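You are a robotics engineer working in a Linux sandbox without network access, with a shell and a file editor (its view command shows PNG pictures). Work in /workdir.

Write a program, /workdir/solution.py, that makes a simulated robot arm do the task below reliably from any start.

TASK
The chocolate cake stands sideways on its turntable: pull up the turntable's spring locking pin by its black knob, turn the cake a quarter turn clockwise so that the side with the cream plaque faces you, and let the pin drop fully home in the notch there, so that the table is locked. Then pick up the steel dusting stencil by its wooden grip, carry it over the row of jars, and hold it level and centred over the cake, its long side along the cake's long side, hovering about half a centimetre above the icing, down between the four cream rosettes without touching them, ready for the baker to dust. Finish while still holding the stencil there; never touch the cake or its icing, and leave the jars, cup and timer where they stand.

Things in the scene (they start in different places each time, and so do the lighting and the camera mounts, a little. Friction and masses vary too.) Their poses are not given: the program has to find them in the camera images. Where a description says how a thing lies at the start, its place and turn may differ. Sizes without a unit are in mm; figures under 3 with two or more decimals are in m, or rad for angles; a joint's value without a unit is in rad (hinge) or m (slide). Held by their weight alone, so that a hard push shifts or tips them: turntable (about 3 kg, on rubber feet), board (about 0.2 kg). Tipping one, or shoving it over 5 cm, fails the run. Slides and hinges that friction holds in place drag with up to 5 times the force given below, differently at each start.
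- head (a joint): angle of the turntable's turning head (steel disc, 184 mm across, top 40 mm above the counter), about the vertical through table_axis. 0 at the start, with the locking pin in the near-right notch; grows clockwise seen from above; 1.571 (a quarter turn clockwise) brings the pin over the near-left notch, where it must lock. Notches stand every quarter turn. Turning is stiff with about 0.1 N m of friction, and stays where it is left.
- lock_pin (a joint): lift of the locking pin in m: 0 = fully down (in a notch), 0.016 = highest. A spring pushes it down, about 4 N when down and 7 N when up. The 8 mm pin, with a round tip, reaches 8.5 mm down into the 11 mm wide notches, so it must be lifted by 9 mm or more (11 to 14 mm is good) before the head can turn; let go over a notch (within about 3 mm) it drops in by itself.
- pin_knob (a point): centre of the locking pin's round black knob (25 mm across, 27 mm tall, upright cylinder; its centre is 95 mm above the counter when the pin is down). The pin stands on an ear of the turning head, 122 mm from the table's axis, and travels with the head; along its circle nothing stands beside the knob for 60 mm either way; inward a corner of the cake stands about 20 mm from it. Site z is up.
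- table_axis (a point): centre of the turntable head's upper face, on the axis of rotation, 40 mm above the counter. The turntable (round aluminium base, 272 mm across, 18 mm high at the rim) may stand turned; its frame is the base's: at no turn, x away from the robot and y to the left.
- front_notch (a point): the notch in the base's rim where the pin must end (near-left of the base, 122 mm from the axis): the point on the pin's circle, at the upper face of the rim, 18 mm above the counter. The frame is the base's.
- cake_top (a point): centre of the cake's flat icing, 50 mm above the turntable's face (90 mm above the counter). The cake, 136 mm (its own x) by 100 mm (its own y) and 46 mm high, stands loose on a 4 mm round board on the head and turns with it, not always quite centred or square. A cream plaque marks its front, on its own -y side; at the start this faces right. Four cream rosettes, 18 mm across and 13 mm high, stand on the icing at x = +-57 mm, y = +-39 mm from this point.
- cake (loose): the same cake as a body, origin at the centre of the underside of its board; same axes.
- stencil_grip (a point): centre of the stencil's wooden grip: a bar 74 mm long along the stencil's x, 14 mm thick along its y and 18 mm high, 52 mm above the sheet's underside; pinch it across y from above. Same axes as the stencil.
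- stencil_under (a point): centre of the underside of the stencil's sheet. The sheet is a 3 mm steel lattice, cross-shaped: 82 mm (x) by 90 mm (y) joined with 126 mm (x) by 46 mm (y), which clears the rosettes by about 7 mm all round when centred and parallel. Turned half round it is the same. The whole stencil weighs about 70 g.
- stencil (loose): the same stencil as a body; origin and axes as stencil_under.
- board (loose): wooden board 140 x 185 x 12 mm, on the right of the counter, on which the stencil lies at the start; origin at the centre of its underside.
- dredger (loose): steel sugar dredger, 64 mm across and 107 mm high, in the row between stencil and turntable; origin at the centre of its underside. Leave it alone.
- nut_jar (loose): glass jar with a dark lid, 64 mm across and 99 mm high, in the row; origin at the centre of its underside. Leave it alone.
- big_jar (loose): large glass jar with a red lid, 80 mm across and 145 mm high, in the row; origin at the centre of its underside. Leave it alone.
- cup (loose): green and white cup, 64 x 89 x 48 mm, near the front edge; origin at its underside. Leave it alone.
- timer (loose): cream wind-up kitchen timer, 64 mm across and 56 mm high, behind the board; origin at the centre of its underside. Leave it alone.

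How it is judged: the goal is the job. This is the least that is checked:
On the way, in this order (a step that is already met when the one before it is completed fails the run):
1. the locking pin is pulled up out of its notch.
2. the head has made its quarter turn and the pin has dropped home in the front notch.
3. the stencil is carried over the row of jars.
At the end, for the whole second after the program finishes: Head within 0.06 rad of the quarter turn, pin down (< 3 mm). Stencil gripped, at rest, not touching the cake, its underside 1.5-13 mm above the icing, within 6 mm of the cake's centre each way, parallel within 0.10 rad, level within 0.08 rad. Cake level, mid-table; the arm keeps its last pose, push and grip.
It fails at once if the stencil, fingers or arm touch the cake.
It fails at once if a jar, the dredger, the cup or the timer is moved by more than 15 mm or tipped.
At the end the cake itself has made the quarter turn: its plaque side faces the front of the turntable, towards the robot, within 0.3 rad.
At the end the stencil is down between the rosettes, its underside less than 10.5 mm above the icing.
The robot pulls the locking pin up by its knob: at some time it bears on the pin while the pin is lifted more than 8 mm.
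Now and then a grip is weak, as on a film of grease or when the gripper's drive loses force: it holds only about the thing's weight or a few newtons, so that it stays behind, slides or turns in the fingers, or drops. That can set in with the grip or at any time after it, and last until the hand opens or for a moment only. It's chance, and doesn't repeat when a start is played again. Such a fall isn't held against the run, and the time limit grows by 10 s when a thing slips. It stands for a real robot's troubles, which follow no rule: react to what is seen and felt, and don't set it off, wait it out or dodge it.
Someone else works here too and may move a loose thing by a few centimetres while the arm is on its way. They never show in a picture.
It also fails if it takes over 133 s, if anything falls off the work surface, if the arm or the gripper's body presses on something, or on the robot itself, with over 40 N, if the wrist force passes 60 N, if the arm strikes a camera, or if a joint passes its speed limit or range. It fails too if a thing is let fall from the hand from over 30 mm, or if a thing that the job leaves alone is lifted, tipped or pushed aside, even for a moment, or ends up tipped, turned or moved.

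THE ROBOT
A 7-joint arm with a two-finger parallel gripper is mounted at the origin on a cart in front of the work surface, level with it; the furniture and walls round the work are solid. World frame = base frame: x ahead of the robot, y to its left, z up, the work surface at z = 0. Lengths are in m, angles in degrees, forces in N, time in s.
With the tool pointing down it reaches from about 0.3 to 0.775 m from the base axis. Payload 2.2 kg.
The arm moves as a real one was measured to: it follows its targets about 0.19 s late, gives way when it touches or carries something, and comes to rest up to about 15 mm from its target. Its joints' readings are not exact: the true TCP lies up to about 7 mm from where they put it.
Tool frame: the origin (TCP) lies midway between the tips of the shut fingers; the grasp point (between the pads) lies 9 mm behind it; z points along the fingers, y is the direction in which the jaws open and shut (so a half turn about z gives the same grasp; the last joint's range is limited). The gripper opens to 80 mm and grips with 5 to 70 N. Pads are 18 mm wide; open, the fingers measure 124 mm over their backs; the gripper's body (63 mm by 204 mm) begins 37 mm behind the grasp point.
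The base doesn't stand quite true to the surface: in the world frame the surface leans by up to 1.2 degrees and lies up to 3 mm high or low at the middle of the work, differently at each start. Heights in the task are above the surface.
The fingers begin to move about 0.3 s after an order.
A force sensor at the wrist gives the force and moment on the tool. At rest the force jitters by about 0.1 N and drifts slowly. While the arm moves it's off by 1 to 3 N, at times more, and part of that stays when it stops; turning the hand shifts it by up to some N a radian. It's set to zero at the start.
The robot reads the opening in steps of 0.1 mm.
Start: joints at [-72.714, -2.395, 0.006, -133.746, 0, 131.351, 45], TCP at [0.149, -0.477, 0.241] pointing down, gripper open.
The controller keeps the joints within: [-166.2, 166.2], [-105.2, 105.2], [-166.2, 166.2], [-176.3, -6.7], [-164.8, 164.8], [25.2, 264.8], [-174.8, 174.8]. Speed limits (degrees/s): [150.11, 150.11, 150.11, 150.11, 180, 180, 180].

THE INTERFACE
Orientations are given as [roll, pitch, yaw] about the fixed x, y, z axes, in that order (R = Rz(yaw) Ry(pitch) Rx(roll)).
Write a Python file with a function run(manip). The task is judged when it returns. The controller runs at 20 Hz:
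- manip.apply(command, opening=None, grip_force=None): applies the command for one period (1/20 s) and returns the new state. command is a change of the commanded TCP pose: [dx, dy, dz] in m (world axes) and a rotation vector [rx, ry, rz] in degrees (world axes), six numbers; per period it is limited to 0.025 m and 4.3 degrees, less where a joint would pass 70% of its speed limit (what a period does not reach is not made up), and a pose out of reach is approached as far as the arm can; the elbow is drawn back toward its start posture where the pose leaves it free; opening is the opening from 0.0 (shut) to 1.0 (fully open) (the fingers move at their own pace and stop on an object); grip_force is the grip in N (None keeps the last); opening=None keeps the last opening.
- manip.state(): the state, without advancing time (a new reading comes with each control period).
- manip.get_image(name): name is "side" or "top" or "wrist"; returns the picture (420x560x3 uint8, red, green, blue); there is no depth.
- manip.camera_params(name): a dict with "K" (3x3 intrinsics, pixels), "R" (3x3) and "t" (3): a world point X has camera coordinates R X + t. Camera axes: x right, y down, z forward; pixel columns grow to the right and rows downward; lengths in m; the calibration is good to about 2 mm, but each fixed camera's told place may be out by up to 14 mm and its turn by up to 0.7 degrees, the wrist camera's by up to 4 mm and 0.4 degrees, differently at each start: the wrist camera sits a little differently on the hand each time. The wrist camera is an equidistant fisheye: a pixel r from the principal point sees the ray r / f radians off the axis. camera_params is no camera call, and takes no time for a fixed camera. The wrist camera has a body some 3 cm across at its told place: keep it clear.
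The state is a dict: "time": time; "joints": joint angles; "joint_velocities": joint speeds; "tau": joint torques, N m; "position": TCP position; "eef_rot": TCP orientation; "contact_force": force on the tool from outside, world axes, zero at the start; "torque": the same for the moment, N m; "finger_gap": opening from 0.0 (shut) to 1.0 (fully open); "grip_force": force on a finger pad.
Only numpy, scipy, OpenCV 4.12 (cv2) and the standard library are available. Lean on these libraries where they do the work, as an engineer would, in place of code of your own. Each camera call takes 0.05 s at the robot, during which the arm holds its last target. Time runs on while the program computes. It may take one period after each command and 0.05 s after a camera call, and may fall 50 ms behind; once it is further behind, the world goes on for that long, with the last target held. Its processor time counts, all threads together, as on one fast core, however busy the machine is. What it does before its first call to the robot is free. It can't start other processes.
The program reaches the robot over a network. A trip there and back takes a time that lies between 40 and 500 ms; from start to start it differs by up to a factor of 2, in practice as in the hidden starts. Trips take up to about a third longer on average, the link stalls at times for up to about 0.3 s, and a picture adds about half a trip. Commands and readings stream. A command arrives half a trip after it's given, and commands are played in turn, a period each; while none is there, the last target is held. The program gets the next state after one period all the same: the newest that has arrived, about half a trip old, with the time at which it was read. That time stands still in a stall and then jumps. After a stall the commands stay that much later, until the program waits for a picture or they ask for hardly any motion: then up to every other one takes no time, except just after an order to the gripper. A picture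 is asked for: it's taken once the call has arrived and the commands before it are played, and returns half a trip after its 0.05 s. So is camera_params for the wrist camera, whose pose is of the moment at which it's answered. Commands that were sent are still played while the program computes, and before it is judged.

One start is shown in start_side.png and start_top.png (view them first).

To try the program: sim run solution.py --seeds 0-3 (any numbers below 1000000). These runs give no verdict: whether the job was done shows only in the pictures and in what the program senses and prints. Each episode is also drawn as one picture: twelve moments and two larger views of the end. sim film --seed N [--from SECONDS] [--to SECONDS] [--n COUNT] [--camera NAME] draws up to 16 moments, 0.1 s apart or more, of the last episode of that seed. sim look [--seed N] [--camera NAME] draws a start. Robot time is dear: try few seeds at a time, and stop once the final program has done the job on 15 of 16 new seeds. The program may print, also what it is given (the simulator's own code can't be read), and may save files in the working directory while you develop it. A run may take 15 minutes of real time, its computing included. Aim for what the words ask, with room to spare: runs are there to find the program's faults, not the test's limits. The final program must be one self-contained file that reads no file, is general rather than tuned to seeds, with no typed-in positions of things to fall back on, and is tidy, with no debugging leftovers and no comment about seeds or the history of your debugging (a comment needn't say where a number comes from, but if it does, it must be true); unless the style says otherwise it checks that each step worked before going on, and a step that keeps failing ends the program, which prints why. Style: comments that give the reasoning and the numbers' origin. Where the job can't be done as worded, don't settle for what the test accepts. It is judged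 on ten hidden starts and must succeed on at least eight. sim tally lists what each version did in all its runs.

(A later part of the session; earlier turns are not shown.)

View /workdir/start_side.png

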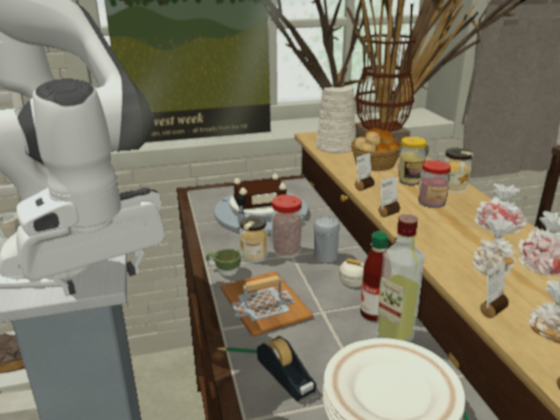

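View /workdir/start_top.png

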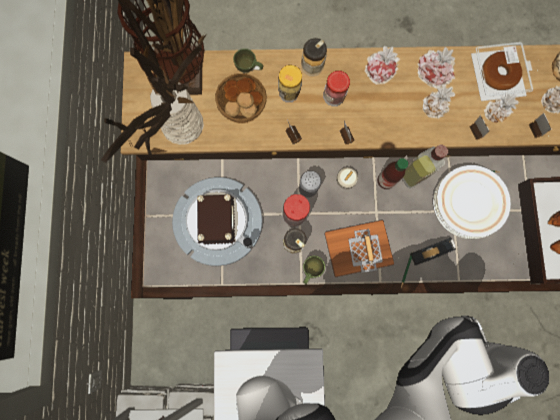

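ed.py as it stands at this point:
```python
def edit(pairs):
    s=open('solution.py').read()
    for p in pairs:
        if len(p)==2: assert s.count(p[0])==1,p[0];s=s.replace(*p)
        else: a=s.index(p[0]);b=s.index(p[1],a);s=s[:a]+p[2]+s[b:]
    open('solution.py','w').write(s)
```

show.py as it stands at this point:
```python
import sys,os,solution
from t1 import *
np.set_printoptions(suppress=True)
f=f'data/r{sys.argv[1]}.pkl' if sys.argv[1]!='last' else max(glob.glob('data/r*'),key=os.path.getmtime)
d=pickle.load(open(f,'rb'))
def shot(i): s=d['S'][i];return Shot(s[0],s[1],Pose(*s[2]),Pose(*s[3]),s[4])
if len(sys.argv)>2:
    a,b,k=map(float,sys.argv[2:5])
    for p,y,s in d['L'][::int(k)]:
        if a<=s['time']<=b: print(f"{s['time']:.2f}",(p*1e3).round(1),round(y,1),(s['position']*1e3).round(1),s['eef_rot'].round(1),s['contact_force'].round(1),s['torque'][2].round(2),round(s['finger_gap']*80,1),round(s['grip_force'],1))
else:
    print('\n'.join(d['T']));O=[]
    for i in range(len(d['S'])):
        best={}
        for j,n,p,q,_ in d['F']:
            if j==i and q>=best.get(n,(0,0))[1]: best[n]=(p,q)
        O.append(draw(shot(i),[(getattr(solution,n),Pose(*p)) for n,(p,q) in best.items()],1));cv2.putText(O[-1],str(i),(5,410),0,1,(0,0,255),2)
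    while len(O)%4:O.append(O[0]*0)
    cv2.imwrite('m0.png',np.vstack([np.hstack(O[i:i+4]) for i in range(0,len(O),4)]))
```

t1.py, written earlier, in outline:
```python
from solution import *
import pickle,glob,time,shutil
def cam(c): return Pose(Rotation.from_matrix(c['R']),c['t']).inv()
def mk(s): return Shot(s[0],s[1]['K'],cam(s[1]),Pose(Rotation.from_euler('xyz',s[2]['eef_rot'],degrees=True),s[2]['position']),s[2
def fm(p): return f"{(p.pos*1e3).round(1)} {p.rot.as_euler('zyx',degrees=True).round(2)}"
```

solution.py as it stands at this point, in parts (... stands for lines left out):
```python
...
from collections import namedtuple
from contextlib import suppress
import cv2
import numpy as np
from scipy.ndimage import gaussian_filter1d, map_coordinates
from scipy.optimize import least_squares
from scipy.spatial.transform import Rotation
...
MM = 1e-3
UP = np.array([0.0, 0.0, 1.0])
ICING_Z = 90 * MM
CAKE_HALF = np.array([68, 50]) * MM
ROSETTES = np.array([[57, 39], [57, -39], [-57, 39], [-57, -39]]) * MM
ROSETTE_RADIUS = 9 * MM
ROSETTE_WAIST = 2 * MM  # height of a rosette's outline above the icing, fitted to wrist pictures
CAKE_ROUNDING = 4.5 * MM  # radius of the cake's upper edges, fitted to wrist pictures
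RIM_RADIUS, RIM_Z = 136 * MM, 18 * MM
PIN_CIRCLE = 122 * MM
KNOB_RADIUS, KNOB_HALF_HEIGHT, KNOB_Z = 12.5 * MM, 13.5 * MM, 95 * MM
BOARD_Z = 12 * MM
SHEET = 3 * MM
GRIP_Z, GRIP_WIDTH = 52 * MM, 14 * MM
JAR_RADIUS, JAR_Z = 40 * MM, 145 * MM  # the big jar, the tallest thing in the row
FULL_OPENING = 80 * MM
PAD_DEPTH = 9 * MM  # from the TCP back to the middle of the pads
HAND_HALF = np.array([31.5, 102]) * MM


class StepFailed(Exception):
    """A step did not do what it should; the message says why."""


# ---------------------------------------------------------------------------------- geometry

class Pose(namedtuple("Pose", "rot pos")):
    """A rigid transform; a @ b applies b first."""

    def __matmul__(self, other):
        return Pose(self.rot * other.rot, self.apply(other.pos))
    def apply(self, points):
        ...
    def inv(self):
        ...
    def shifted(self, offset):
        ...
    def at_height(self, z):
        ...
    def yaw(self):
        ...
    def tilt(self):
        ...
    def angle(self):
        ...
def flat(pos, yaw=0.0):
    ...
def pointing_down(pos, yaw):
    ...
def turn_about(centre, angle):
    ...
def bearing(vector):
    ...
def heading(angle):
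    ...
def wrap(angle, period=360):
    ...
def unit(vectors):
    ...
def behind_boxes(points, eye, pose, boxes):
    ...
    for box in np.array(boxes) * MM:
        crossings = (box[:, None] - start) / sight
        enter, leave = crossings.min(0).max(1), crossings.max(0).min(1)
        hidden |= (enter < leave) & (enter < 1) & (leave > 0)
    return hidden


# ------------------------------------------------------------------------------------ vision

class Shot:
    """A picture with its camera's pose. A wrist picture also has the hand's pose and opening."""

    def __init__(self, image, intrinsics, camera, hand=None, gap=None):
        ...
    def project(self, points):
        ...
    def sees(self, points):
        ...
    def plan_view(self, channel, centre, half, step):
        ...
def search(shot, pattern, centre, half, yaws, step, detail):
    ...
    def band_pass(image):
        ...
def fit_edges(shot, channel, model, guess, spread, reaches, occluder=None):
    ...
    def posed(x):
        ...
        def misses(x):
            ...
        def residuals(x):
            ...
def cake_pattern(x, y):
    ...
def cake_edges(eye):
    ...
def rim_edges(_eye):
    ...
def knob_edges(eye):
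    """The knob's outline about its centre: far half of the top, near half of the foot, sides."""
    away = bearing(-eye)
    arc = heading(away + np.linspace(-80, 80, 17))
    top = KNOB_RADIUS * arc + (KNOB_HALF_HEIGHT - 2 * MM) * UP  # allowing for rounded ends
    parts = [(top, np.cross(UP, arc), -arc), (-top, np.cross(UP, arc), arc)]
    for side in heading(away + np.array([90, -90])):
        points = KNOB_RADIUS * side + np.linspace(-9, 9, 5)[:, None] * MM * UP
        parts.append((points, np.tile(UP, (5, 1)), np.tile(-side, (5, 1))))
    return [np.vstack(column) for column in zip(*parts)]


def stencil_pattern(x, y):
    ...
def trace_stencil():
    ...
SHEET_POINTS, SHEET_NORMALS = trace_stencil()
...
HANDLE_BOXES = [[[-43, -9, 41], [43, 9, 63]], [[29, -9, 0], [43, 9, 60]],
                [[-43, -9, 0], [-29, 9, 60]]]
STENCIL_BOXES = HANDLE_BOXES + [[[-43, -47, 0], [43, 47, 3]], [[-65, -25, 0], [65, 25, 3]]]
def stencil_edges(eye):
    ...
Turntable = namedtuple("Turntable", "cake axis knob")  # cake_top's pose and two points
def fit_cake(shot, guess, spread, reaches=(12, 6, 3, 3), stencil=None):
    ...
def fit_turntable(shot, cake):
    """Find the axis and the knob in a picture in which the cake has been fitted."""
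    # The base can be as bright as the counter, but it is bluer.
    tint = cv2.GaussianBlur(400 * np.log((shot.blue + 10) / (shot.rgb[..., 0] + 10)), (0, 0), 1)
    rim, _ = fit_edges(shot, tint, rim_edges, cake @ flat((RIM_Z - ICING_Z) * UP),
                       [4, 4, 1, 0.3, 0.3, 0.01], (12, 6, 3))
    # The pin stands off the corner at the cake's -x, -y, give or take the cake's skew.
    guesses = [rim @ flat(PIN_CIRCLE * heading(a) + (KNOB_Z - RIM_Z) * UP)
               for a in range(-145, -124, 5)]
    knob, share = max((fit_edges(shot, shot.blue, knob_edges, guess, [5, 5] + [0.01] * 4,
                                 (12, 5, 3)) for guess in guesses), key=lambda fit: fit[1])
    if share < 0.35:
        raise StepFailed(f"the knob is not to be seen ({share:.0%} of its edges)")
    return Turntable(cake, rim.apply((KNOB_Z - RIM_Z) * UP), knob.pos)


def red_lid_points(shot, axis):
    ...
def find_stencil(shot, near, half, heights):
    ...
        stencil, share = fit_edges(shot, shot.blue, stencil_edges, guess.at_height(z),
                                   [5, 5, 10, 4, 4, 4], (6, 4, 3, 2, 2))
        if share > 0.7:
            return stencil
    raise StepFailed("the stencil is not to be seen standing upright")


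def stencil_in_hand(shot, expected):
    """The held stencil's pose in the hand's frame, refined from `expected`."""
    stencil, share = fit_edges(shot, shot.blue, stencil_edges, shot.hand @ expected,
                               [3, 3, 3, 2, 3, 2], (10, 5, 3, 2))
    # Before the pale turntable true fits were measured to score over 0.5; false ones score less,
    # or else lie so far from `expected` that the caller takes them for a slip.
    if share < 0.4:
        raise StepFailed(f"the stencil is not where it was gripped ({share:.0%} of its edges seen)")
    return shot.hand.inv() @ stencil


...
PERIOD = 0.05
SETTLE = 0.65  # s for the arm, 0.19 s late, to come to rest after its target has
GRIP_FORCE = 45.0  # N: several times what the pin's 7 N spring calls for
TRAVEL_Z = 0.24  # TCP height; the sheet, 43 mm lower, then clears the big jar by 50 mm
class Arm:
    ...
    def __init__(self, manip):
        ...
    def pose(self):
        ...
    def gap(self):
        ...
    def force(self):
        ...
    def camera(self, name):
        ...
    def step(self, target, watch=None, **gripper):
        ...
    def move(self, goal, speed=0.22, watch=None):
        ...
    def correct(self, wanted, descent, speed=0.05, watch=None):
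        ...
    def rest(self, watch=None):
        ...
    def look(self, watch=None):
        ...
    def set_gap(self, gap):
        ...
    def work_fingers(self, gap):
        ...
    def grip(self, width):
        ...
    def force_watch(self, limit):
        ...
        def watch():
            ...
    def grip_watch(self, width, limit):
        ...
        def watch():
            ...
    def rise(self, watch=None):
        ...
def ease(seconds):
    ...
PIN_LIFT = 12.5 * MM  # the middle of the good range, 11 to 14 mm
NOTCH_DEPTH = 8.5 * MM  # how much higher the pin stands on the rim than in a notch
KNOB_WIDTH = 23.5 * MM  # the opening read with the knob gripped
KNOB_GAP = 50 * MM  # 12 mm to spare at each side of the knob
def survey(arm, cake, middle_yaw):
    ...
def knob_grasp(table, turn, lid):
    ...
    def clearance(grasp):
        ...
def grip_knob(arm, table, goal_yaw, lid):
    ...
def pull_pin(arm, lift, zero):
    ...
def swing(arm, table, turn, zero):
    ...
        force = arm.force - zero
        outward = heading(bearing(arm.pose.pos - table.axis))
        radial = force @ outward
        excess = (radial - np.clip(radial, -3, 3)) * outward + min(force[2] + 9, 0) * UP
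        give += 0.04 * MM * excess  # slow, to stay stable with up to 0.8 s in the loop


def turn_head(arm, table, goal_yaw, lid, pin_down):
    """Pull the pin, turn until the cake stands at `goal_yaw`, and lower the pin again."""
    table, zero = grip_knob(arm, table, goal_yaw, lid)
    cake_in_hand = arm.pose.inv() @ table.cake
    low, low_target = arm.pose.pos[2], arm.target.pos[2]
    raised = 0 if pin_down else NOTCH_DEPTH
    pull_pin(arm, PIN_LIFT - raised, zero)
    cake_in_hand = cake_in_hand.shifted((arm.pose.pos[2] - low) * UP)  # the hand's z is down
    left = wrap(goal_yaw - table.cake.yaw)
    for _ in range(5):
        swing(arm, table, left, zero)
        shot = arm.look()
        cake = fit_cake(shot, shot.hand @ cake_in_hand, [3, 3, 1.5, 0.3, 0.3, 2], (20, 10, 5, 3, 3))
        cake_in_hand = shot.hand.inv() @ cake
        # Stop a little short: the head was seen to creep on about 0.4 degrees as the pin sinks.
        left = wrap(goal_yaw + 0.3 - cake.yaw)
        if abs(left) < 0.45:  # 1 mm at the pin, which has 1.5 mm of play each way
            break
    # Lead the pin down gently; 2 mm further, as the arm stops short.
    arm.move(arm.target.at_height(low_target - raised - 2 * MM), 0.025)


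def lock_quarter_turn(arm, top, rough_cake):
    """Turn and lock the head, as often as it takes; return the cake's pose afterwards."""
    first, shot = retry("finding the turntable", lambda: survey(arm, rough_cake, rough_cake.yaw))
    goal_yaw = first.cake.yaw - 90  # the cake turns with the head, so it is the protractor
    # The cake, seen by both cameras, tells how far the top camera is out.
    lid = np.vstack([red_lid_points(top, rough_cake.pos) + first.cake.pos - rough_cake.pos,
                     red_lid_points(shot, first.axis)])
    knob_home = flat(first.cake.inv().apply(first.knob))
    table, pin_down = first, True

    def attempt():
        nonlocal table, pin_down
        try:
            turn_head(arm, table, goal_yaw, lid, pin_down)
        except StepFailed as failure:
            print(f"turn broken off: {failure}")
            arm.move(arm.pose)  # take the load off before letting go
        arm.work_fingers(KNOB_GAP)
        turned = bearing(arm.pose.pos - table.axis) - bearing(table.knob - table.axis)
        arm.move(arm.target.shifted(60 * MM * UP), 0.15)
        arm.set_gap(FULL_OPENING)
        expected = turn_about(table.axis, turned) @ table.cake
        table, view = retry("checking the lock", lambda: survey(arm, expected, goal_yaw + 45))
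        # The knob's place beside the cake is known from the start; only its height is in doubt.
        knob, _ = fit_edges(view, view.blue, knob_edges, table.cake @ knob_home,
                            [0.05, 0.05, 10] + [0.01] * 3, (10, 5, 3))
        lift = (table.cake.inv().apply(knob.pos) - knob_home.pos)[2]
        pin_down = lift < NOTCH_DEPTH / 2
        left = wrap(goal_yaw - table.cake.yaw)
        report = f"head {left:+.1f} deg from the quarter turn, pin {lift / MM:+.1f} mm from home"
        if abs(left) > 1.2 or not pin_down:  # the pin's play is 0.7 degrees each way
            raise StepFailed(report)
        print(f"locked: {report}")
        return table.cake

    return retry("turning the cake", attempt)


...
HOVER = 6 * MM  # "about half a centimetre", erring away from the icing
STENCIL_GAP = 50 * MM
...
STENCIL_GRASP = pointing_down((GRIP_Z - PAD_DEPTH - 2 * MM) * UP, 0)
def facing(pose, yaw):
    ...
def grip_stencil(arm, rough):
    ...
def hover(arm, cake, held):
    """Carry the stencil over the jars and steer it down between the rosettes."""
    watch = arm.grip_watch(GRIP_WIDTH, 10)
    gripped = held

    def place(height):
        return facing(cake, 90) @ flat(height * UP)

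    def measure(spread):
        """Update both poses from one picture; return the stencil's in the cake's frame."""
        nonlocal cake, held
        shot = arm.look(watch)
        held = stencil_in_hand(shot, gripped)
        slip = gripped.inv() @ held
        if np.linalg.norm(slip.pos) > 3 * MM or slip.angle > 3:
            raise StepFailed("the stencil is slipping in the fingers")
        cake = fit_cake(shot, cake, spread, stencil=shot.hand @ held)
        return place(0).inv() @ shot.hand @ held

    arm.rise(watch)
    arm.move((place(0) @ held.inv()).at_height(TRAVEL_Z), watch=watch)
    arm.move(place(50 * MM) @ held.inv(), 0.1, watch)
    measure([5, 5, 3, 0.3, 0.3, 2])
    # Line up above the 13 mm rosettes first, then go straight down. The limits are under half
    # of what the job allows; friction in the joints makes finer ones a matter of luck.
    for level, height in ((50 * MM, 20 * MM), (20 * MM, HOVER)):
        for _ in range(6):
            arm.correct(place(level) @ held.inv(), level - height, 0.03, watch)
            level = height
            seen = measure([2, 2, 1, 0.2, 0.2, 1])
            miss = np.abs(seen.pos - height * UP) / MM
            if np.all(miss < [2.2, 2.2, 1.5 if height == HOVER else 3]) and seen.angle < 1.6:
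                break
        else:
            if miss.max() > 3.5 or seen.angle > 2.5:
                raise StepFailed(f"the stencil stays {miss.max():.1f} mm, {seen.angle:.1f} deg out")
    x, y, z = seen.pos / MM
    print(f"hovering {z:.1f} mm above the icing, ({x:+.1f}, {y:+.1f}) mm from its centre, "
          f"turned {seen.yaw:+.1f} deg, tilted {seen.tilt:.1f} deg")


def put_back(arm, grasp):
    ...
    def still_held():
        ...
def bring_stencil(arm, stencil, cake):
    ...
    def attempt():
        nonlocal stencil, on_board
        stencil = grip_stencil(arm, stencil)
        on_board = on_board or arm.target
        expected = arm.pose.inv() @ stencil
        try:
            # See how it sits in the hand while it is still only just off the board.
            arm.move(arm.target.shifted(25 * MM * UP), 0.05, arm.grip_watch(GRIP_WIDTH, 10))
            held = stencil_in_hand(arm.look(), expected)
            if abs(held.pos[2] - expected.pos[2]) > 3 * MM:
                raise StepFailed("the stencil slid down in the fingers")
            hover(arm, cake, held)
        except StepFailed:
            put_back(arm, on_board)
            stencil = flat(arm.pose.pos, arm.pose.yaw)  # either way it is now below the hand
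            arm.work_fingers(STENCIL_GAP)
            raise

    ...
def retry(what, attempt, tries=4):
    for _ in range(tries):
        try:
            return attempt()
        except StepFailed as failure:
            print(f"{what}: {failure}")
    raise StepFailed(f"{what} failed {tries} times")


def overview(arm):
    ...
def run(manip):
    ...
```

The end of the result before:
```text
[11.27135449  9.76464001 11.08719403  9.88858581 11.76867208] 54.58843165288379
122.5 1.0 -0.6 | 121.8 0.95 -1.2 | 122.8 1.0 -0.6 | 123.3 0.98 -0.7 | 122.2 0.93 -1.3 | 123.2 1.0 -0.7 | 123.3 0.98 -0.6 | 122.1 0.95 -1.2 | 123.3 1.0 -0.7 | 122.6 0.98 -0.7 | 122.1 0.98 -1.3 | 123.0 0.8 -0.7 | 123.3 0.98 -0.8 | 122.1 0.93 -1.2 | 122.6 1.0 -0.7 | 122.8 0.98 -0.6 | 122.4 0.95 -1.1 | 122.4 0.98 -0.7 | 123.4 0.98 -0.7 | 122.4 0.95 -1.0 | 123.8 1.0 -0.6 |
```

```bash
cd /workdir; python3 - <<'E'
from ed import edit
edit([
("KNOB_RADIUS, KNOB_HALF_HEIGHT, KNOB_Z = 12.5 * MM, 13.5 * MM, 95 * MM","KNOB_Z = 95 * MM\nKNOB_WIDTH = 23.5 * MM  # as the fingers and the pictures measure it"),
("    top = KNOB_RADIUS * arc","    parts = [(top","    top = (11.2 * arc + 9.8 * UP) * MM  # the rounded ends' outline, fitted to wrist pictures\n"),
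("KNOB_RADIUS * side + np.linspace(-9, 9, 5)","KNOB_WIDTH / 2 * side + np.linspace(-7, 7, 5)"),
("    if share < 0.35:","    if share < 0.45:"),
("def stencil_in_hand","# -------------",'''def stencil_in_hand(shot, expected, spread, reaches):
    """The held stencil's pose in the hand's frame, refined from `expected`."""
    stencil, share = fit_edges(shot, shot.blue, stencil_edges, shot.hand @ expected, spread, reaches)
    if share < 0.42:  # measured over the cake: true fits from 0.56 up, false ones up to 0.38
        raise StepFailed(f"the stencil is not where it was gripped ({share:.0%} of its edges seen)")
    return shot.hand.inv() @ stencil


'''),
("        held = stencil_in_hand(shot, gripped)\n","        # Between flat pads it can only slide in x and z and pitch; holding the rest keeps the\n        # pale turntable behind the lattice from tilting the fit.\n        held = stencil_in_hand(shot, gripped, [3, 0.3, 3, 0.2, 2, 0.2], (3, 2, 2))\n"),
("stencil_in_hand(arm.look(), expected)","stencil_in_hand(arm.look(), expected, [3, 3, 3, 2, 3, 2], (12, 8, 5, 3, 2))"),
("    # Line up above the 13 mm","    x, y, z = seen",'''    # Correct on the way down, for joints that keep moving one way don't stick. The stencil must
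    # be lined up by 19 mm, above the 13 mm rosettes, which it clears by 7 mm. The last limits
    # are under half of what the job allows. Each stage: height, miss in mm, miss in degrees.
    for height, limits, angle in ((33 * MM, [8, 8, 6], 4), (19 * MM, [3, 3, 3], 2),
                                  (HOVER, [2.5, 2.5, 1.5], 1.6)):
        for _ in range(7):
            arm.correct(place(level) @ held.inv(), level - height, 0.03, watch)
            level = height
            seen = measure([2, 2, 1, 0.2, 0.2, 1])
            miss = np.abs(seen.pos - height * UP) / MM
            excess = max(*(miss / limits), seen.angle / angle)
            if excess < 1:
                break
        if excess > 1.5:
            raise StepFailed(f"the stencil stays {miss.max():.1f} mm, {seen.angle:.1f} deg out")
'''),
("    arm.move(place(50 * MM) @ held.inv(), 0.1, watch)","    level = 50 * MM\n    arm.move(place(level) @ held.inv(), 0.1, watch)"),
("def turn_head(arm, table, goal_yaw, lid, pin_down):","def turn_head(arm, table, zero, goal_yaw, pin_down):"),
("    table, zero = grip_knob(arm, table, goal_yaw, lid)\n",""),
("    first, shot = retry(","        except StepFailed as failure:\n            print(f\"turn broken",'''    table, shot = retry("finding the turntable", lambda: survey(arm, rough_cake, rough_cake.yaw))
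    # The cake, seen by both cameras, tells how far the top camera is out.
    lid = np.vstack([red_lid_points(top, rough_cake.pos) + table.cake.pos - rough_cake.pos,
                     red_lid_points(shot, table.axis)])
    start, pin_down = None, True

    def attempt():
        nonlocal table, start, pin_down
        # Until the knob has been gripped, the latest survey shows the head at its start.
        reference = start or table
        goal_yaw = reference.cake.yaw - 90  # the cake turns with the head: it is the protractor
        knob_home = flat(reference.cake.inv().apply(reference.knob))
        try:
            table, zero = grip_knob(arm, table, goal_yaw, lid)
            start = reference
            turn_head(arm, table, zero, goal_yaw, pin_down)
'''),
])
E
cat solution.py tail.py > dbg.py; sim run dbg.py --seeds 100-103 | grep -v drawn; for s in 20 29; do sim run dbg.py --seeds $s| grep -v drawn; done
```

```text
seed 100: ran (58.33 s, 0.71 s of it while the program computed)
  peaks (forces smoothed over 0.04 s; joint_speed as a share of its limit): {'wrist_N': 8.21, 'joint_speed': 0.54}
  printed:
    [31.5] locked: head +0.3 deg from the quarter turn, pin +2.2 mm from home
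    [56.8] hovering 5.5 mm above the icing, (-0.4, -0.1) mm from its centre, turned -0.8 deg, tilted 0.6 deg
    [56.8] tag 88075 trip 0.3334
seed 101: ran (91.62 s, 1.06 s of it while the program computed)
  peaks (forces smoothed over 0.04 s; joint_speed as a share of its limit): {'wrist_N': 10.71, 'joint_speed': 0.5}
  printed:
    [34.2] locked: head +0.4 deg from the quarter turn, pin -0.7 mm from home
    [50.2] bringing the stencil: the grip is weak: 2.9 N
    [64.5] bringing the stencil: the grip is weak: 3.4 N
    [90.0] hovering 6.1 mm above the icing, (-1.3, -0.8) mm from its centre, turned +0.7 deg, tilted 0.4 deg
    [90.0] tag 36130 trip 0.4834
seed 102: ran (59.88 s, 0.73 s of it while the program computed)
  peaks (forces smoothed over 0.04 s; joint_speed as a share of its limit): {'wrist_N': 11.62, 'joint_speed': 0.33}
  printed:
    [33.0] locked: head +0.3 deg from the quarter turn, pin -0.0 mm from home
    [58.3] hovering 5.8 mm above the icing, (-1.5, -0.9) mm from its centre, turned +0.5 deg, tilted 0.2 deg
    [58.3] tag 51674 trip 0.4
seed 103: ran (60.88 s, 0.7 s of it while the program computed)
  peaks (forces smoothed over 0.04 s; joint_speed as a share of its limit): {'wrist_N': 9.28, 'joint_speed': 0.25}
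  printed:
    [32.7] locked: head +0.3 deg from the quarter turn, pin -1.1 mm from home
    [59.3] hovering 5.5 mm above the icing, (-0.7, +0.7) mm from its centre, turned -0.5 deg, tilted 0.6 deg
    [59.3] tag 14646 trip 0.45
4 run
seed 20: ran (76.21 s, 0.87 s of it while the program computed)
  peaks (forces smoothed over 0.04 s; joint_speed as a share of its limit): {'wrist_N': 11.54, 'joint_speed': 0.5}
  printed:
    [35.1] locked: head +0.7 deg from the quarter turn, pin -0.7 mm from home
    [74.6] hovering 5.1 mm above the icing, (+0.9, -1.1) mm from its centre, turned -0.1 deg, tilted 0.2 deg
    [74.6] tag 94994 trip 0.55
1 run
seed 29: ran (58.83 s, 1.02 s of it while the program computed)
  peaks (forces smoothed over 0.04 s; joint_speed as a share of its limit): {'wrist_N': 12.99, 'joint_speed': 0.49}
  printed:
    [31.6] locked: head +0.1 deg from the quarter turn, pin -0.4 mm from home
    [57.3] hovering 5.0 mm above the icing, (+0.0, -0.0) mm from its centre, turned -0.1 deg, tilted 0.1 deg
    [57.3] tag 29806 trip 0.35
1 run
```

```bash
cd /workdir; python3 show.py 94994 | tail -48 | cut -c1-110 | grep -v cake_e; python3 show.py 36130 46 50 3;  python3 show.py 36130 60 64 3; python3 - <<'E'
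from t1 import *
for t in '88075 36130 51674 14646 94994 29806'.split():
    d=pickle.load(open(f'data/r{t}.pkl','rb'));L=d['L'];F=np.array([np.linalg.norm(s['contact_force']) for _,_,s in L])
    print(t,[(round(L[i][2]['time'],2),L[i][2]['contact_force'].round(1).tolist(),round(L[i][2]['finger_gap']*80)) for i in np.argsort(-F)[:2]],{n:round(float(min(x[3] for x in d['F'] if x[1]==n+'_edges')),2) for n in ('cake','rim','stencil')},len(d['S']))
E
python3 show.py 29806 12 27 6
```

```text
[35.1] #4 knob_edges [492.4 228.2  96.3] [-109.59   -0.96   -0.32] q=0.34 d=[10.6  4.   0.2] -0.00
[35.1] #4 knob_edges [476.  212.   96.1] [-109.59   -0.96   -0.32] q=0.18 d=[ 3.7 -7.2  0.1] -0.00
[35.1] #4 knob_edges [468.  207.1  96. ] [-109.59   -0.96   -0.32] q=0.11 d=[ 4.5 -6.4  0.1] -0.00
[35.1] #4 knob_edges [491.8 230.1  95.4] [-109.59   -0.91   -0.31] q=1.00 d=[ 0.  -0.  -0.7] -0.00
[35.1] locked: head +0.7 deg from the quarter turn, pin -0.7 mm from home
[39.3] LOOK [ 475.4 -325.2  239.8] 24.60 err [ 1.   0.8 -0.2] F [-0.7 -1.  -0.1] gap 80.0 gf 0.0 v 0.86
[39.3] #5 stencil_edges [ 496.1 -304.    20.1] [26.43 -0.81 -1.86] q=0.99 d=[ 1.6 -0.5  8.1] -1.56
[42.1] LOOK [ 495.4 -301.   106.8] 27.09 err [-0.2  1.7  0.7] F [-0.1 -0.5 -0.3] gap 50.0 gf 0.0 v 0.29
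[42.1] #6 stencil_edges [ 498.3 -301.5   21. ] [26.58 -0.45 -1.8 ] q=0.91 d=[0.2 0.6 0.9] -1.42
[44.8] LOOK [ 495.  -299.    64.1] 26.64 err [-2.1  3.2  2.9] F [-0.1 -0.3  0. ] gap 50.0 gf 0.0 v 0.10
[44.8] #7 stencil_edges [ 498.5 -301.2   21.3] [26.67 -0.29 -2.02] q=0.84 d=[0.2 0.2 0.3] -1.33
[49.7] LOOK [ 504.9 -303.9   80.3] 26.72 err [ 5.8 -1.2 -4.8] F [-0.  -0.6 -0.6] gap 13.6 gf 45.0 v 0.03
[49.7] #8 stencil_edges [ 507.5 -305.7   37.5] [26.64 -2.09 -2.82] q=0.84 d=[-0.2  0.7 -0.1] -0.01
[55.3] LOOK [529.  116.3 184.7] 70.91 err [ 0.5 -0.3 -0.5] F [-0.1 -0.7 -0.5] gap 13.6 gf 45.0 v 0.42
[55.3] #9 stencil_edges [529.5 117.4 142. ] [ 7.088e+01 -7.000e-02  1.900e-01] q=0.76 d=[0.1 0.1 0.1] -0.00
[57.7] LOOK [529.7 116.9 169.3] 70.91 err [ 1.  -0.3  1.8] F [-0.3 -0.3 -0.8] gap 13.6 gf 45.0 v 0.21
[57.7] #10 stencil_edges [530.6 117.7 126.6] [70.92 -0.6  -0.1 ] q=0.75 d=[0.1 0.1 0.1] 0.04
[60.0] LOOK [529.6 117.3 154. ] 70.78 err [ 1.1 -0.6  1.9] F [ 0.1 -0.9 -0.6] gap 13.6 gf 45.0 v 0.11
[60.0] #11 stencil_edges [530.7 118.  111.2] [70.81 -0.8  -0.31] q=0.70 d=[0.1 0.1 0.1] 0.05
[61.8] LOOK [529.5 119.1 153.9] 69.95 err [ 1.1 -1.1  2.7] F [ 0.  -0.6 -0.4] gap 13.6 gf 45.0 v 0.15
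[61.8] #12 stencil_edges [530.6 119.6 110.9] [69.84 -0.98 -0.16] q=0.73 d=[-0.   0.1 -0.2] -0.09
[64.0] LOOK [529.5 119.3 139.2] 70.03 err [ 1.1 -1.   1.9] F [-0.2 -0.3 -0.7] gap 13.6 gf 45.0 v 0.10
[64.0] #13 stencil_edges [530.6 119.7  96.4] [70.03 -0.71 -0.81] q=0.77 d=[0.  0.1 0.1] 0.02
[65.7] LOOK [530.1 119.1 139.4] 70.01 err [ 1.8 -0.9  1.1] F [ 0.1 -0.4 -0.6] gap 13.6 gf 45.0 v 0.08
[65.7] #14 stencil_edges [531.4 119.4  96.2] [70.04 -1.15 -0.74] q=0.83 d=[ 0.1 -0.  -0.3] 0.06
[67.5] LOOK [530.1 119.2 139.4] 70.04 err [ 2.2 -0.8 -0.5] F [ 0.1 -0.4 -1. ] gap 13.6 gf 45.0 v 0.04
[67.5] #15 stencil_edges [531.4 119.5  96.3] [70.06 -1.12 -0.86] q=0.84 d=[ 0.1 -0.  -0.3] 0.05
[69.3] LOOK [530.  119.4 139.4] 70.07 err [ 2.5 -0.6 -2.3] F [-0.3 -0.6 -0.7] gap 13.6 gf 45.0 v 0.02
[69.3] #16 stencil_edges [531.3 119.6  96.3] [70.06 -1.09 -0.98] q=0.83 d=[ 0.1  0.  -0.2] 0.01
[71.0] LOOK [530.  119.4 139.4] 70.08 err [ 2.8 -0.5 -3.9] F [-0.3 -0.7 -0.8] gap 13.6 gf 45.0 v 0.07
[71.0] #17 stencil_edges [531.3 119.7  96.3] [70.07 -1.08 -0.96] q=0.84 d=[ 0.1  0.  -0.2] 0.02
[72.9] LOOK [530.3 119.4 140.1] 70.35 err [ 3.4 -0.4 -4.8] F [-0.1 -0.9 -0.7] gap 13.6 gf 45.0 v 0.06
[72.9] #18 stencil_edges [531.6 119.6  96.9] [70.35 -1.25 -0.74] q=0.84 d=[ 0.  -0.  -0.4] 0.03
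[74.6] LOOK [530.6 119.7 141.1] 70.39 err [ 4.2 -0.2 -5.1] F [-0.  -0.5 -0.3] gap 13.6 gf 45.0 v 0.03
[74.6] #19 stencil_edges [531.9 120.1  98.2] [70.32 -1.04 -0.82] q=0.78 d=[-0.   0.1 -0. ] -0.05
[74.6] hovering 5.1 mm above the icing, (+0.9, -1.1) mm from its centre, turned -0.1 deg, tilted 0.2 deg
[74.6] tag 94994 trip 0.55
46.15 [ 506.1 -290.6   56. ] 86.4 [ 504.  -287.2   59.8] [178.4   1.7  86.9] [-0.7 -0.3  0.9] 0.01 13.8 10.8
46.29 [ 506.1 -290.6   56. ] 86.4 [ 504.  -287.3   59.8] [178.4   1.7  86.9] [-0.8 -0.2  0.9] 0.0 13.6 45.0
46.45 [ 506.1 -290.6   56. ] 86.4 [ 504.  -287.3   59.8] [178.4   1.7  86.9] [-0.5 -0.5  0.4] 0.01 13.9 2.9
46.59 [ 506.1 -290.6   56. ] 86.4 [ 504.  -287.2   59.8] [178.4   1.7  86.9] [-0.3 -0.3  0.4] 0.02 13.9 2.9
46.74 [ 506.1 -290.6   56. ] 86.4 [ 504.  -287.2   59.8] [178.4   1.7  86.9] [-0.2 -0.3  0.6] 0.02 13.9 2.9
46.90 [ 506.1 -290.6   56. ] 86.4 [ 504.  -287.2   59.8] [178.4   1.7  86.9] [-0.6 -0.6  0.3] 0.02 13.9 2.9
47.05 [ 506.1 -290.6   56.4] 86.4 [ 504.  -287.3   59.7] [178.4   1.7  86.9] [-0.6 -0.4  0. ] 0.02 13.9 2.9
47.20 [ 506.1 -290.6   59.9] 86.4 [ 504.  -287.2   59.7] [178.4   1.7  86.9] [-0.6 -0.5  0.4] 0.01 13.9 2.9
47.35 [ 506.1 -290.6   70. ] 86.4 [ 504.  -287.2   59.7] [178.4   1.7  86.9] [-0.6 -0.1  0.4] 0.01 13.9 2.9
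47.49 [ 506.1 -290.6   80.1] 86.4 [ 504.  -287.2   59.7] [178.4   1.7  86.9] [-0.4 -0.4  0.4] 0.02 13.9 2.9
47.65 [ 506.1 -290.6   80.5] 86.4 [ 504.  -287.3   59.7] [178.4   1.7  86.9] [-0.5 -0.2 -0.1] 0.01 13.9 2.9
47.80 [ 506.1 -290.6   78.2] 86.4 [ 504.2 -287.4   59.9] [178.3   1.8  86.9] [-0.7 -0.1 -0.6] 0.0 13.9 2.9
47.95 [ 506.1 -290.6   74.5] 86.4 [ 506.2 -288.6   62.1] [178.1   1.9  86.9] [-0.5  0.2 -1.2] 0.0 13.9 2.9
48.09 [ 506.1 -290.6   70.1] 86.4 [ 509.2 -290.3   69. ] [177.4   2.2  86.9] [-0.7  0.2 -0.6] 0.02 13.9 2.9
48.24 [ 506.1 -290.6   65.4] 86.4 [ 511.6 -291.5   75.6] [176.9   2.4  86.9] [-0.8 -1.1 -0.1] 0.0 13.7 2.9
48.39 [ 506.1 -290.6   61.1] 86.4 [ 512.  -291.7   76.7] [176.8   2.5  86.9] [ 0.1 -0.3  0. ] -0.0 13.3 2.9
48.55 [ 506.1 -290.6   57.9] 86.4 [ 511.9 -291.7   76.6] [176.8   2.5  86.9] [-0.1 -0.5  0.3] 0.01 13.4 2.9
48.69 [ 506.1 -290.6   56.1] 86.4 [ 511.4 -291.3   75.6] [176.9   2.4  86.9] [-0.  -0.9  0.7] 0.0 13.7 2.9
48.84 [ 506.1 -290.6   56. ] 86.4 [ 510.1 -290.5   72. ] [177.2   2.3  86.9] [ 0.4 -0.5  0.6] 0.01 13.9 2.9
48.99 [ 506.1 -290.6   56. ] 86.4 [ 508.2 -289.5   67.3] [177.7   2.1  86.9] [ 0.2 -0.1  0.5] 0.01 13.9 2.9
49.15 [ 506.1 -290.6   56. ] 86.4 [ 506.5 -288.6   63.1] [178.    1.9  86.9] [ 0.2 -0.5 -0.5] -0.01 13.9 2.9
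49.29 [ 506.1 -290.6   56. ] 86.4 [ 505.5 -288.1   60.7] [178.3   1.8  86.9] [-0.3 -0.6  0.1] 0.0 13.9 2.9
49.43 [ 506.1 -290.6   56. ] 86.4 [ 505.1 -287.9   59.9] [178.3   1.8  86.9] [ 0.  -0.5  0.3] 0.0 13.9 2.9
49.60 [ 506.1 -290.6   56. ] 86.4 [ 505.1 -287.9   59.8] [178.3   1.8  86.9] [-0.  -0.5 -0.2] 0.01 18.0 0.0
49.75 [ 506.1 -290.6   56. ] 86.4 [ 505.  -288.    59.8] [178.3   1.8  86.9] [-0.3 -0.5  0.1] 0.0 32.0 0.0
49.90 [ 506.1 -290.6   56. ] 86.4 [ 505.  -288.    59.8] [178.3   1.8  86.9] [-0.1 -0.5  0.1] -0.01 46.6 0.0
60.13 [ 504.4 -290.6   56.9] 86.9 [ 503.9 -289.2   59.6] [178.4   1.7  87.3] [-0.2 -0.3 -0. ] -0.01 18.8 0.0
60.28 [ 504.4 -290.6   56.9] 86.9 [ 503.9 -289.2   59.6] [178.4   1.7  87.3] [-0.1 -0.5  0.1] -0.01 15.6 0.1
60.43 [ 504.4 -290.6   56.9] 86.9 [ 504.  -289.2   59.6] [178.4   1.7  87.3] [-0.3 -0.6  0.6] -0.0 13.6 45.0
60.58 [ 504.4 -290.6   56.9] 86.9 [ 504.  -289.2   59.6] [178.4   1.7  87.3] [-0.2 -0.7  0.3] 0.01 13.8 10.7
60.73 [ 504.4 -290.6   56.9] 86.9 [ 504.  -289.2   59.6] [178.4   1.7  87.3] [-0.  -0.6  0.4] -0.0 13.9 3.4
60.88 [ 504.4 -290.6   56.9] 86.9 [ 504.  -289.2   59.6] [178.4   1.7  87.3] [ 0.1 -0.7  0. ] 0.0 13.9 3.4
61.02 [ 504.4 -290.6   56.9] 86.9 [ 504.  -289.2   59.6] [178.4   1.7  87.3] [-0.1 -0.6  0.1] -0.01 13.9 3.4
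61.18 [ 504.4 -290.6   56.9] 86.9 [ 504.  -289.2   59.6] [178.4   1.7  87.3] [-0.  -0.6  0.1] 0.0 13.9 3.4
61.33 [ 504.4 -290.6   58.3] 86.9 [ 504.  -289.2   59.6] [178.4   1.7  87.3] [-0.2 -0.9  0.1] -0.01 13.9 3.4
61.48 [ 504.7 -290.6   63.2] 86.8 [ 504.  -289.2   59.6] [178.4   1.7  87.3] [-0.3 -0.6  0.1] -0.0 13.9 3.4
61.62 [ 505.5 -290.6   74.3] 86.6 [ 504.  -289.2   59.6] [178.4   1.7  87.3] [ 0.2 -0.8  0.2] -0.01 13.9 3.4
61.78 [ 506.1 -290.6   81. ] 86.4 [ 504.  -289.2   59.6] [178.4   1.7  87.3] [ 0.1 -0.7 -0. ] 0.01 13.9 3.4
61.93 [ 506.1 -290.6   79.9] 86.4 [ 504.  -289.2   59.6] [178.4   1.7  87.3] [-0.2 -0.7  0.3] 0.0 13.9 3.4
62.08 [ 506.1 -290.6   77.1] 86.4 [ 504.2 -289.3   59.8] [178.4   1.7  87.3] [-0.6 -0.6 -0. ] -0.0 13.9 3.4
62.23 [ 506.1 -290.6   73.1] 86.4 [ 506.2 -290.4   64.2] [178.    1.9  87.2] [-1.1 -0.3 -0.7] 0.02 13.9 3.4
62.38 [ 506.1 -290.6   68.5] 86.4 [ 509.6 -292.3   72.8] [177.2   2.3  87.1] [-1.3 -1.   0.4] 0.02 13.8 3.4
62.53 [ 506.1 -290.6   63.9] 86.4 [ 511.2 -293.1   76.8] [176.8   2.4  87.1] [-2.5  0.5  3.8] 0.02 11.3 3.0
62.67 [ 506.1 -290.6   59.9] 86.4 [ 511.3 -293.2   77.1] [176.8   2.4  87.1] [-0.3 -0.1  2.1] 0.01 0.7 0.9
62.82 [ 506.1 -290.6   57.1] 86.4 [ 511.3 -293.2   77.1] [176.8   2.4  87.1] [-0.3 -0.   2.4] 0.02 0.5 1.0
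62.98 [ 506.1 -290.6   56. ] 86.4 [ 511.2 -293.1   77. ] [176.8   2.4  87.1] [-0.3 -0.2  4.2] 0.02 0.5 2.1
63.12 [ 506.1 -290.6   56. ] 86.4 [ 511.2 -293.1   76.9] [176.8   2.4  87. ] [-0.5  0.3  6.4] 0.03 0.5 3.2
63.28 [ 506.1 -290.6   56. ] 86.4 [ 511.1 -293.1   76.8] [176.8   2.4  87. ] [-0.8  0.2  8.4] 0.02 0.5 4.2
63.43 [ 506.1 -290.6   56. ] 86.4 [ 511.1 -293.1   76.8] [176.9   2.4  87. ] [-0.8  0.1  9.3] 0.02 0.5 4.8
63.58 [ 506.1 -290.6   56. ] 86.4 [ 511.1 -293.1   76.8] [176.9   2.4  87. ] [-1.   0.4  9.6] 0.01 0.5 4.9
63.73 [ 506.1 -290.6   56. ] 86.4 [ 511.1 -293.1   76.8] [176.9   2.4  87. ] [-0.9  0.1  9.8] 0.02 0.5 4.9
63.88 [ 506.1 -290.6   56. ] 86.4 [ 510.9 -293.1   76.6] [176.9   2.4  87. ] [-3.1 -0.2 10.3] 0.01 9.7 5.1
88075 [(21.48, [2.4, 1.9, -8.1], 23), (21.43, [3.0, 1.8, -7.9], 23)] {'cake': 0.59, 'rim': 0.93, 'stencil': 0.66} 13
36130 [(22.89, [4.0, -0.4, -12.5], 23), (63.88, [-3.1, -0.2, 10.3], 10)] {'cake': 0.8, 'rim': 0.9, 'stencil': 0.64} 19
51674 [(22.62, [5.1, 0.4, -12.0], 24), (22.77, [3.3, -0.5, -8.7], 24)] {'cake': 0.69, 'rim': 0.92, 'stencil': 0.69} 13
14646 [(22.74, [0.3, 2.2, -9.1], 24), (22.84, [-0.8, 1.7, -8.9], 24)] {'cake': 0.56, 'rim': 0.93, 'stencil': 0.68} 13
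94994 [(22.56, [3.0, 0.1, -10.5], 24), (22.74, [1.3, -0.7, -9.5], 24)] {'cake': 0.58, 'rim': 0.94, 'stencil': 0.7} 20
29806 [(20.73, [5.7, 1.1, -14.9], 23), (20.83, [2.6, 2.9, -9.9], 23)] {'cake': 0.78, 'rim': 0.93, 'stencil': 0.65} 13
12.04 [420.   76.1  94. ] 30.6 [420.6  75.2  95.9] [-179.8    0.2   31. ] [-0.1 -0.1  0.2] 0.0 50.0 0.0
12.34 [420.   76.1  94. ] 30.6 [420.6  75.2  95.9] [-179.9    0.3   31. ] [-0.4 -0.2 -0.1] 0.0 33.3 0.0
12.63 [420.   76.1  94. ] 30.6 [420.4  76.2  95.9] [-179.9    0.3   31.2] [-1.3  0.   0.1] 0.02 26.5 0.4
12.94 [420.   76.1  94. ] 30.6 [420.1  76.7  95.8] [-179.9    0.3   31.3] [-3.3  0.1  3.4] 0.05 23.3 45.0
13.24 [420.   76.1  94. ] 30.6 [420.1  76.7  95.8] [-179.9    0.3   31.3] [-3.4 -0.1  3.4] 0.05 23.3 45.0
13.53 [420.   76.1  94.6] 30.6 [420.1  76.7  95.8] [-179.9    0.3   31.3] [-3.2  0.2  3.4] 0.04 23.3 45.0
13.84 [420.   76.1 101.9] 30.6 [420.1  76.7  95.8] [-179.9    0.3   31.3] [-3.3  0.   3.7] 0.04 23.3 44.9
14.13 [420.   76.1 112.1] 30.6 [420.1  76.7  95.8] [-179.9    0.3   31.3] [-3.2  0.2  3.6] 0.04 23.3 44.9
14.44 [420.   76.1 118.3] 30.6 [420.2  76.7  95.9] [-180.     0.3   31.3] [-3.2  0.2  0.3] 0.02 23.3 44.9
14.74 [420.   76.1 118.5] 30.6 [420.3  76.7  96.3] [-180.     0.3   31.3] [-2.6  0.3 -4.5] 0.03 23.3 44.9
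15.03 [420.   76.1 118.5] 30.6 [420.4  76.7 101.3] [-180.     0.3   31.3] [-2.8  0.4 -5.7] 0.06 23.3 44.9
15.33 [420.   76.1 118.5] 30.6 [420.4  76.5 103.6] [180.    0.3  31.3] [-2.5  0.1 -6.1] 0.09 23.3 44.9
15.63 [420.   76.1 120. ] 30.6 [420.4  76.5 103.6] [180.    0.3  31.3] [-2.5  0.1 -5.7] 0.09 23.3 44.8
15.93 [420.   76.1 123.2] 30.6 [420.4  76.5 103.6] [180.    0.3  31.3] [-2.4 -0.1 -5.8] 0.09 23.3 44.8
16.24 [420.   76.1 123.2] 30.6 [420.4  76.5 104.7] [180.    0.4  31.3] [-2.2  0.4 -5.7] 0.09 23.3 44.8
16.53 [420.   76.1 123.2] 30.6 [420.4  76.5 107. ] [180.    0.4  31.3] [-2.4  0.9 -6.5] 0.09 23.3 44.8
16.84 [420.   76.1 123.2] 30.6 [420.4  76.5 107.1] [180.    0.4  31.3] [-2.1  0.9 -6.6] 0.08 23.3 44.8
17.14 [420.   76.1 124.4] 30.6 [420.4  76.6 107.1] [180.    0.4  31.3] [-1.9  0.9 -6.5] 0.07 23.3 44.8
17.44 [420.   76.1 124.4] 30.6 [420.4  76.5 107.1] [180.    0.4  31.3] [-2.   1.  -6.8] 0.07 23.3 44.8
17.73 [420.   76.1 124.4] 30.6 [420.4  76.6 107.6] [179.9   0.4  31.3] [-2.4  1.  -6.9] 0.08 23.3 44.8
18.04 [420.   76.1 124.4] 30.6 [420.4  76.6 107.8] [179.9   0.4  31.3] [-2.   0.9 -6.9] 0.09 23.3 44.8
18.34 [419.6  76.9 124.3] 30.2 [420.4  76.6 107.8] [179.9   0.4  31.3] [-2.   0.6 -6.9] 0.08 23.3 44.8
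18.63 [417.2  81.  124. ] 28.0 [420.4  76.6 107.8] [179.9   0.4  31.3] [-2.   0.6 -6.8] 0.07 23.3 44.8
18.94 [413.5  88.4 123.5] 24.1 [420.3  76.8 107.7] [179.9   0.4  30.9] [-2.6 -0.2 -6.4] 0.23 23.3 44.8
19.23 [409.3  98.8 122.7] 18.8 [417.9  80.9 107.3] [180.    0.5  28.7] [-1.6 -0.2 -6.7] 0.24 23.3 44.8
19.54 [405.6 111.9 121.8] 12.5 [414.   88.7 107.2] [179.9   0.6  24.6] [-2.1 -0.2 -6.4] 0.25 23.3 44.8
19.84 [403.1 127.1 120.8] 5.2 [409.5  99.8 107. ] [179.9   0.7  19.2] [-1.8  0.8 -7.1] 0.24 23.3 44.8
20.13 [402.5 143.9 119.7] -2.7 [405.5 113.2 106.8] [179.8   0.7  12.7] [-1.5  0.6 -7. ] 0.22 23.3 44.8
20.43 [404.5 161.3 118.5] -10.9 [402.8 128.6 108.2] [179.7   0.4   5.4] [ 1.7  1.1 -6.3] 0.27 23.3 44.8
20.73 [409.  178.5 117.8] -19.2 [402.2 145.  111. ] [179.6  -0.2  -2.4] [  5.7   1.1 -14.9] 0.36 23.3 44.7
21.02 [416.  194.6 117. ] -27.4 [403.9 161.5 110.6] [179.6  -0.6 -10.2] [ 2.9  2.  -9.1] 0.41 23.3 44.7
21.34 [424.5 208.8 116.5] -35.2 [408.5 179.9 110.2] [179.9  -1.1 -18.9] [ 1.5  1.6 -8.1] 0.4 23.3 44.8
21.64 [433.9 220.7 116.2] -42.4 [415.3 196.3 109.5] [-179.6   -1.5  -27.1] [ 1.4  1.1 -7.9] 0.35 23.3 44.8
21.94 [443.3 230.1 116. ] -48.6 [423.6 210.4 108.1] [-179.3   -1.7  -34.8] [ 0.8  0.1 -7.9] 0.37 23.3 44.8
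22.23 [451.6 236.9 115.8] -53.6 [432.5 221.9 107.8] [-179.2   -1.7  -41.6] [ 1.4  0.8 -8. ] 0.39 23.3 44.8
22.53 [457.9 241.3 115.7] -57.2 [441.6 231.2 107.3] [-179.1   -1.7  -47.6] [ 0.9  0.7 -7.5] 0.37 23.3 44.8
22.84 [461.4 243.5 115.7] -59.2 [449.8 238.1 106.8] [-179.    -1.8  -52.6] [ 0.6  1.6 -6.9] 0.36 23.3 44.8
23.14 [461.8 243.8 115.7] -59.4 [455.8 242.4 106.4] [-179.    -1.9  -56. ] [ 0.5  1.6 -7.3] 0.32 23.3 44.8
23.43 [461.8 243.8 115.7] -59.4 [458.8 244.4 106. ] [-179.    -2.   -57.6] [ 0.2  1.7 -6.9] 0.3 23.3 44.8
24.33 [462.4 244.1 115.7] -59.7 [459.4 244.8 105.9] [-179.    -2.   -57.9] [ 0.4  1.6 -7.3] 0.3 23.3 44.8
24.63 [465.5 245.9 115.5] -61.4 [459.4 244.8 105.8] [-179.    -2.   -57.9] [ 0.5  1.5 -7.2] 0.29 23.3 44.8
24.93 [465.5 245.9 115.5] -61.4 [460.7 245.6 106.2] [-178.9   -2.   -58.7] [ 0.8  1.2 -7.3] 0.33 23.3 44.8
25.23 [465.5 245.9 115.5] -61.4 [462.8 246.9 105.8] [-178.9   -2.   -59.8] [ 0.4  1.6 -7.1] 0.29 23.3 44.8
26.10 [465.5 245.9 112.6] -61.4 [463.1 247.  105.6] [-178.9   -2.   -59.9] [ 0.5  1.7 -7. ] 0.3 23.3 44.8
26.40 [465.5 245.9 104.5] -61.4 [463.1 247.  105.6] [-178.9   -2.   -59.9] [ 0.6  2.  -7. ] 0.29 23.3 44.8
26.71 [465.5 245.9  96. ] -61.4 [463.  246.9 103.3] [-179.1   -2.   -59.9] [ 1.2  2.  -6.2] 0.31 23.3 44.8
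```

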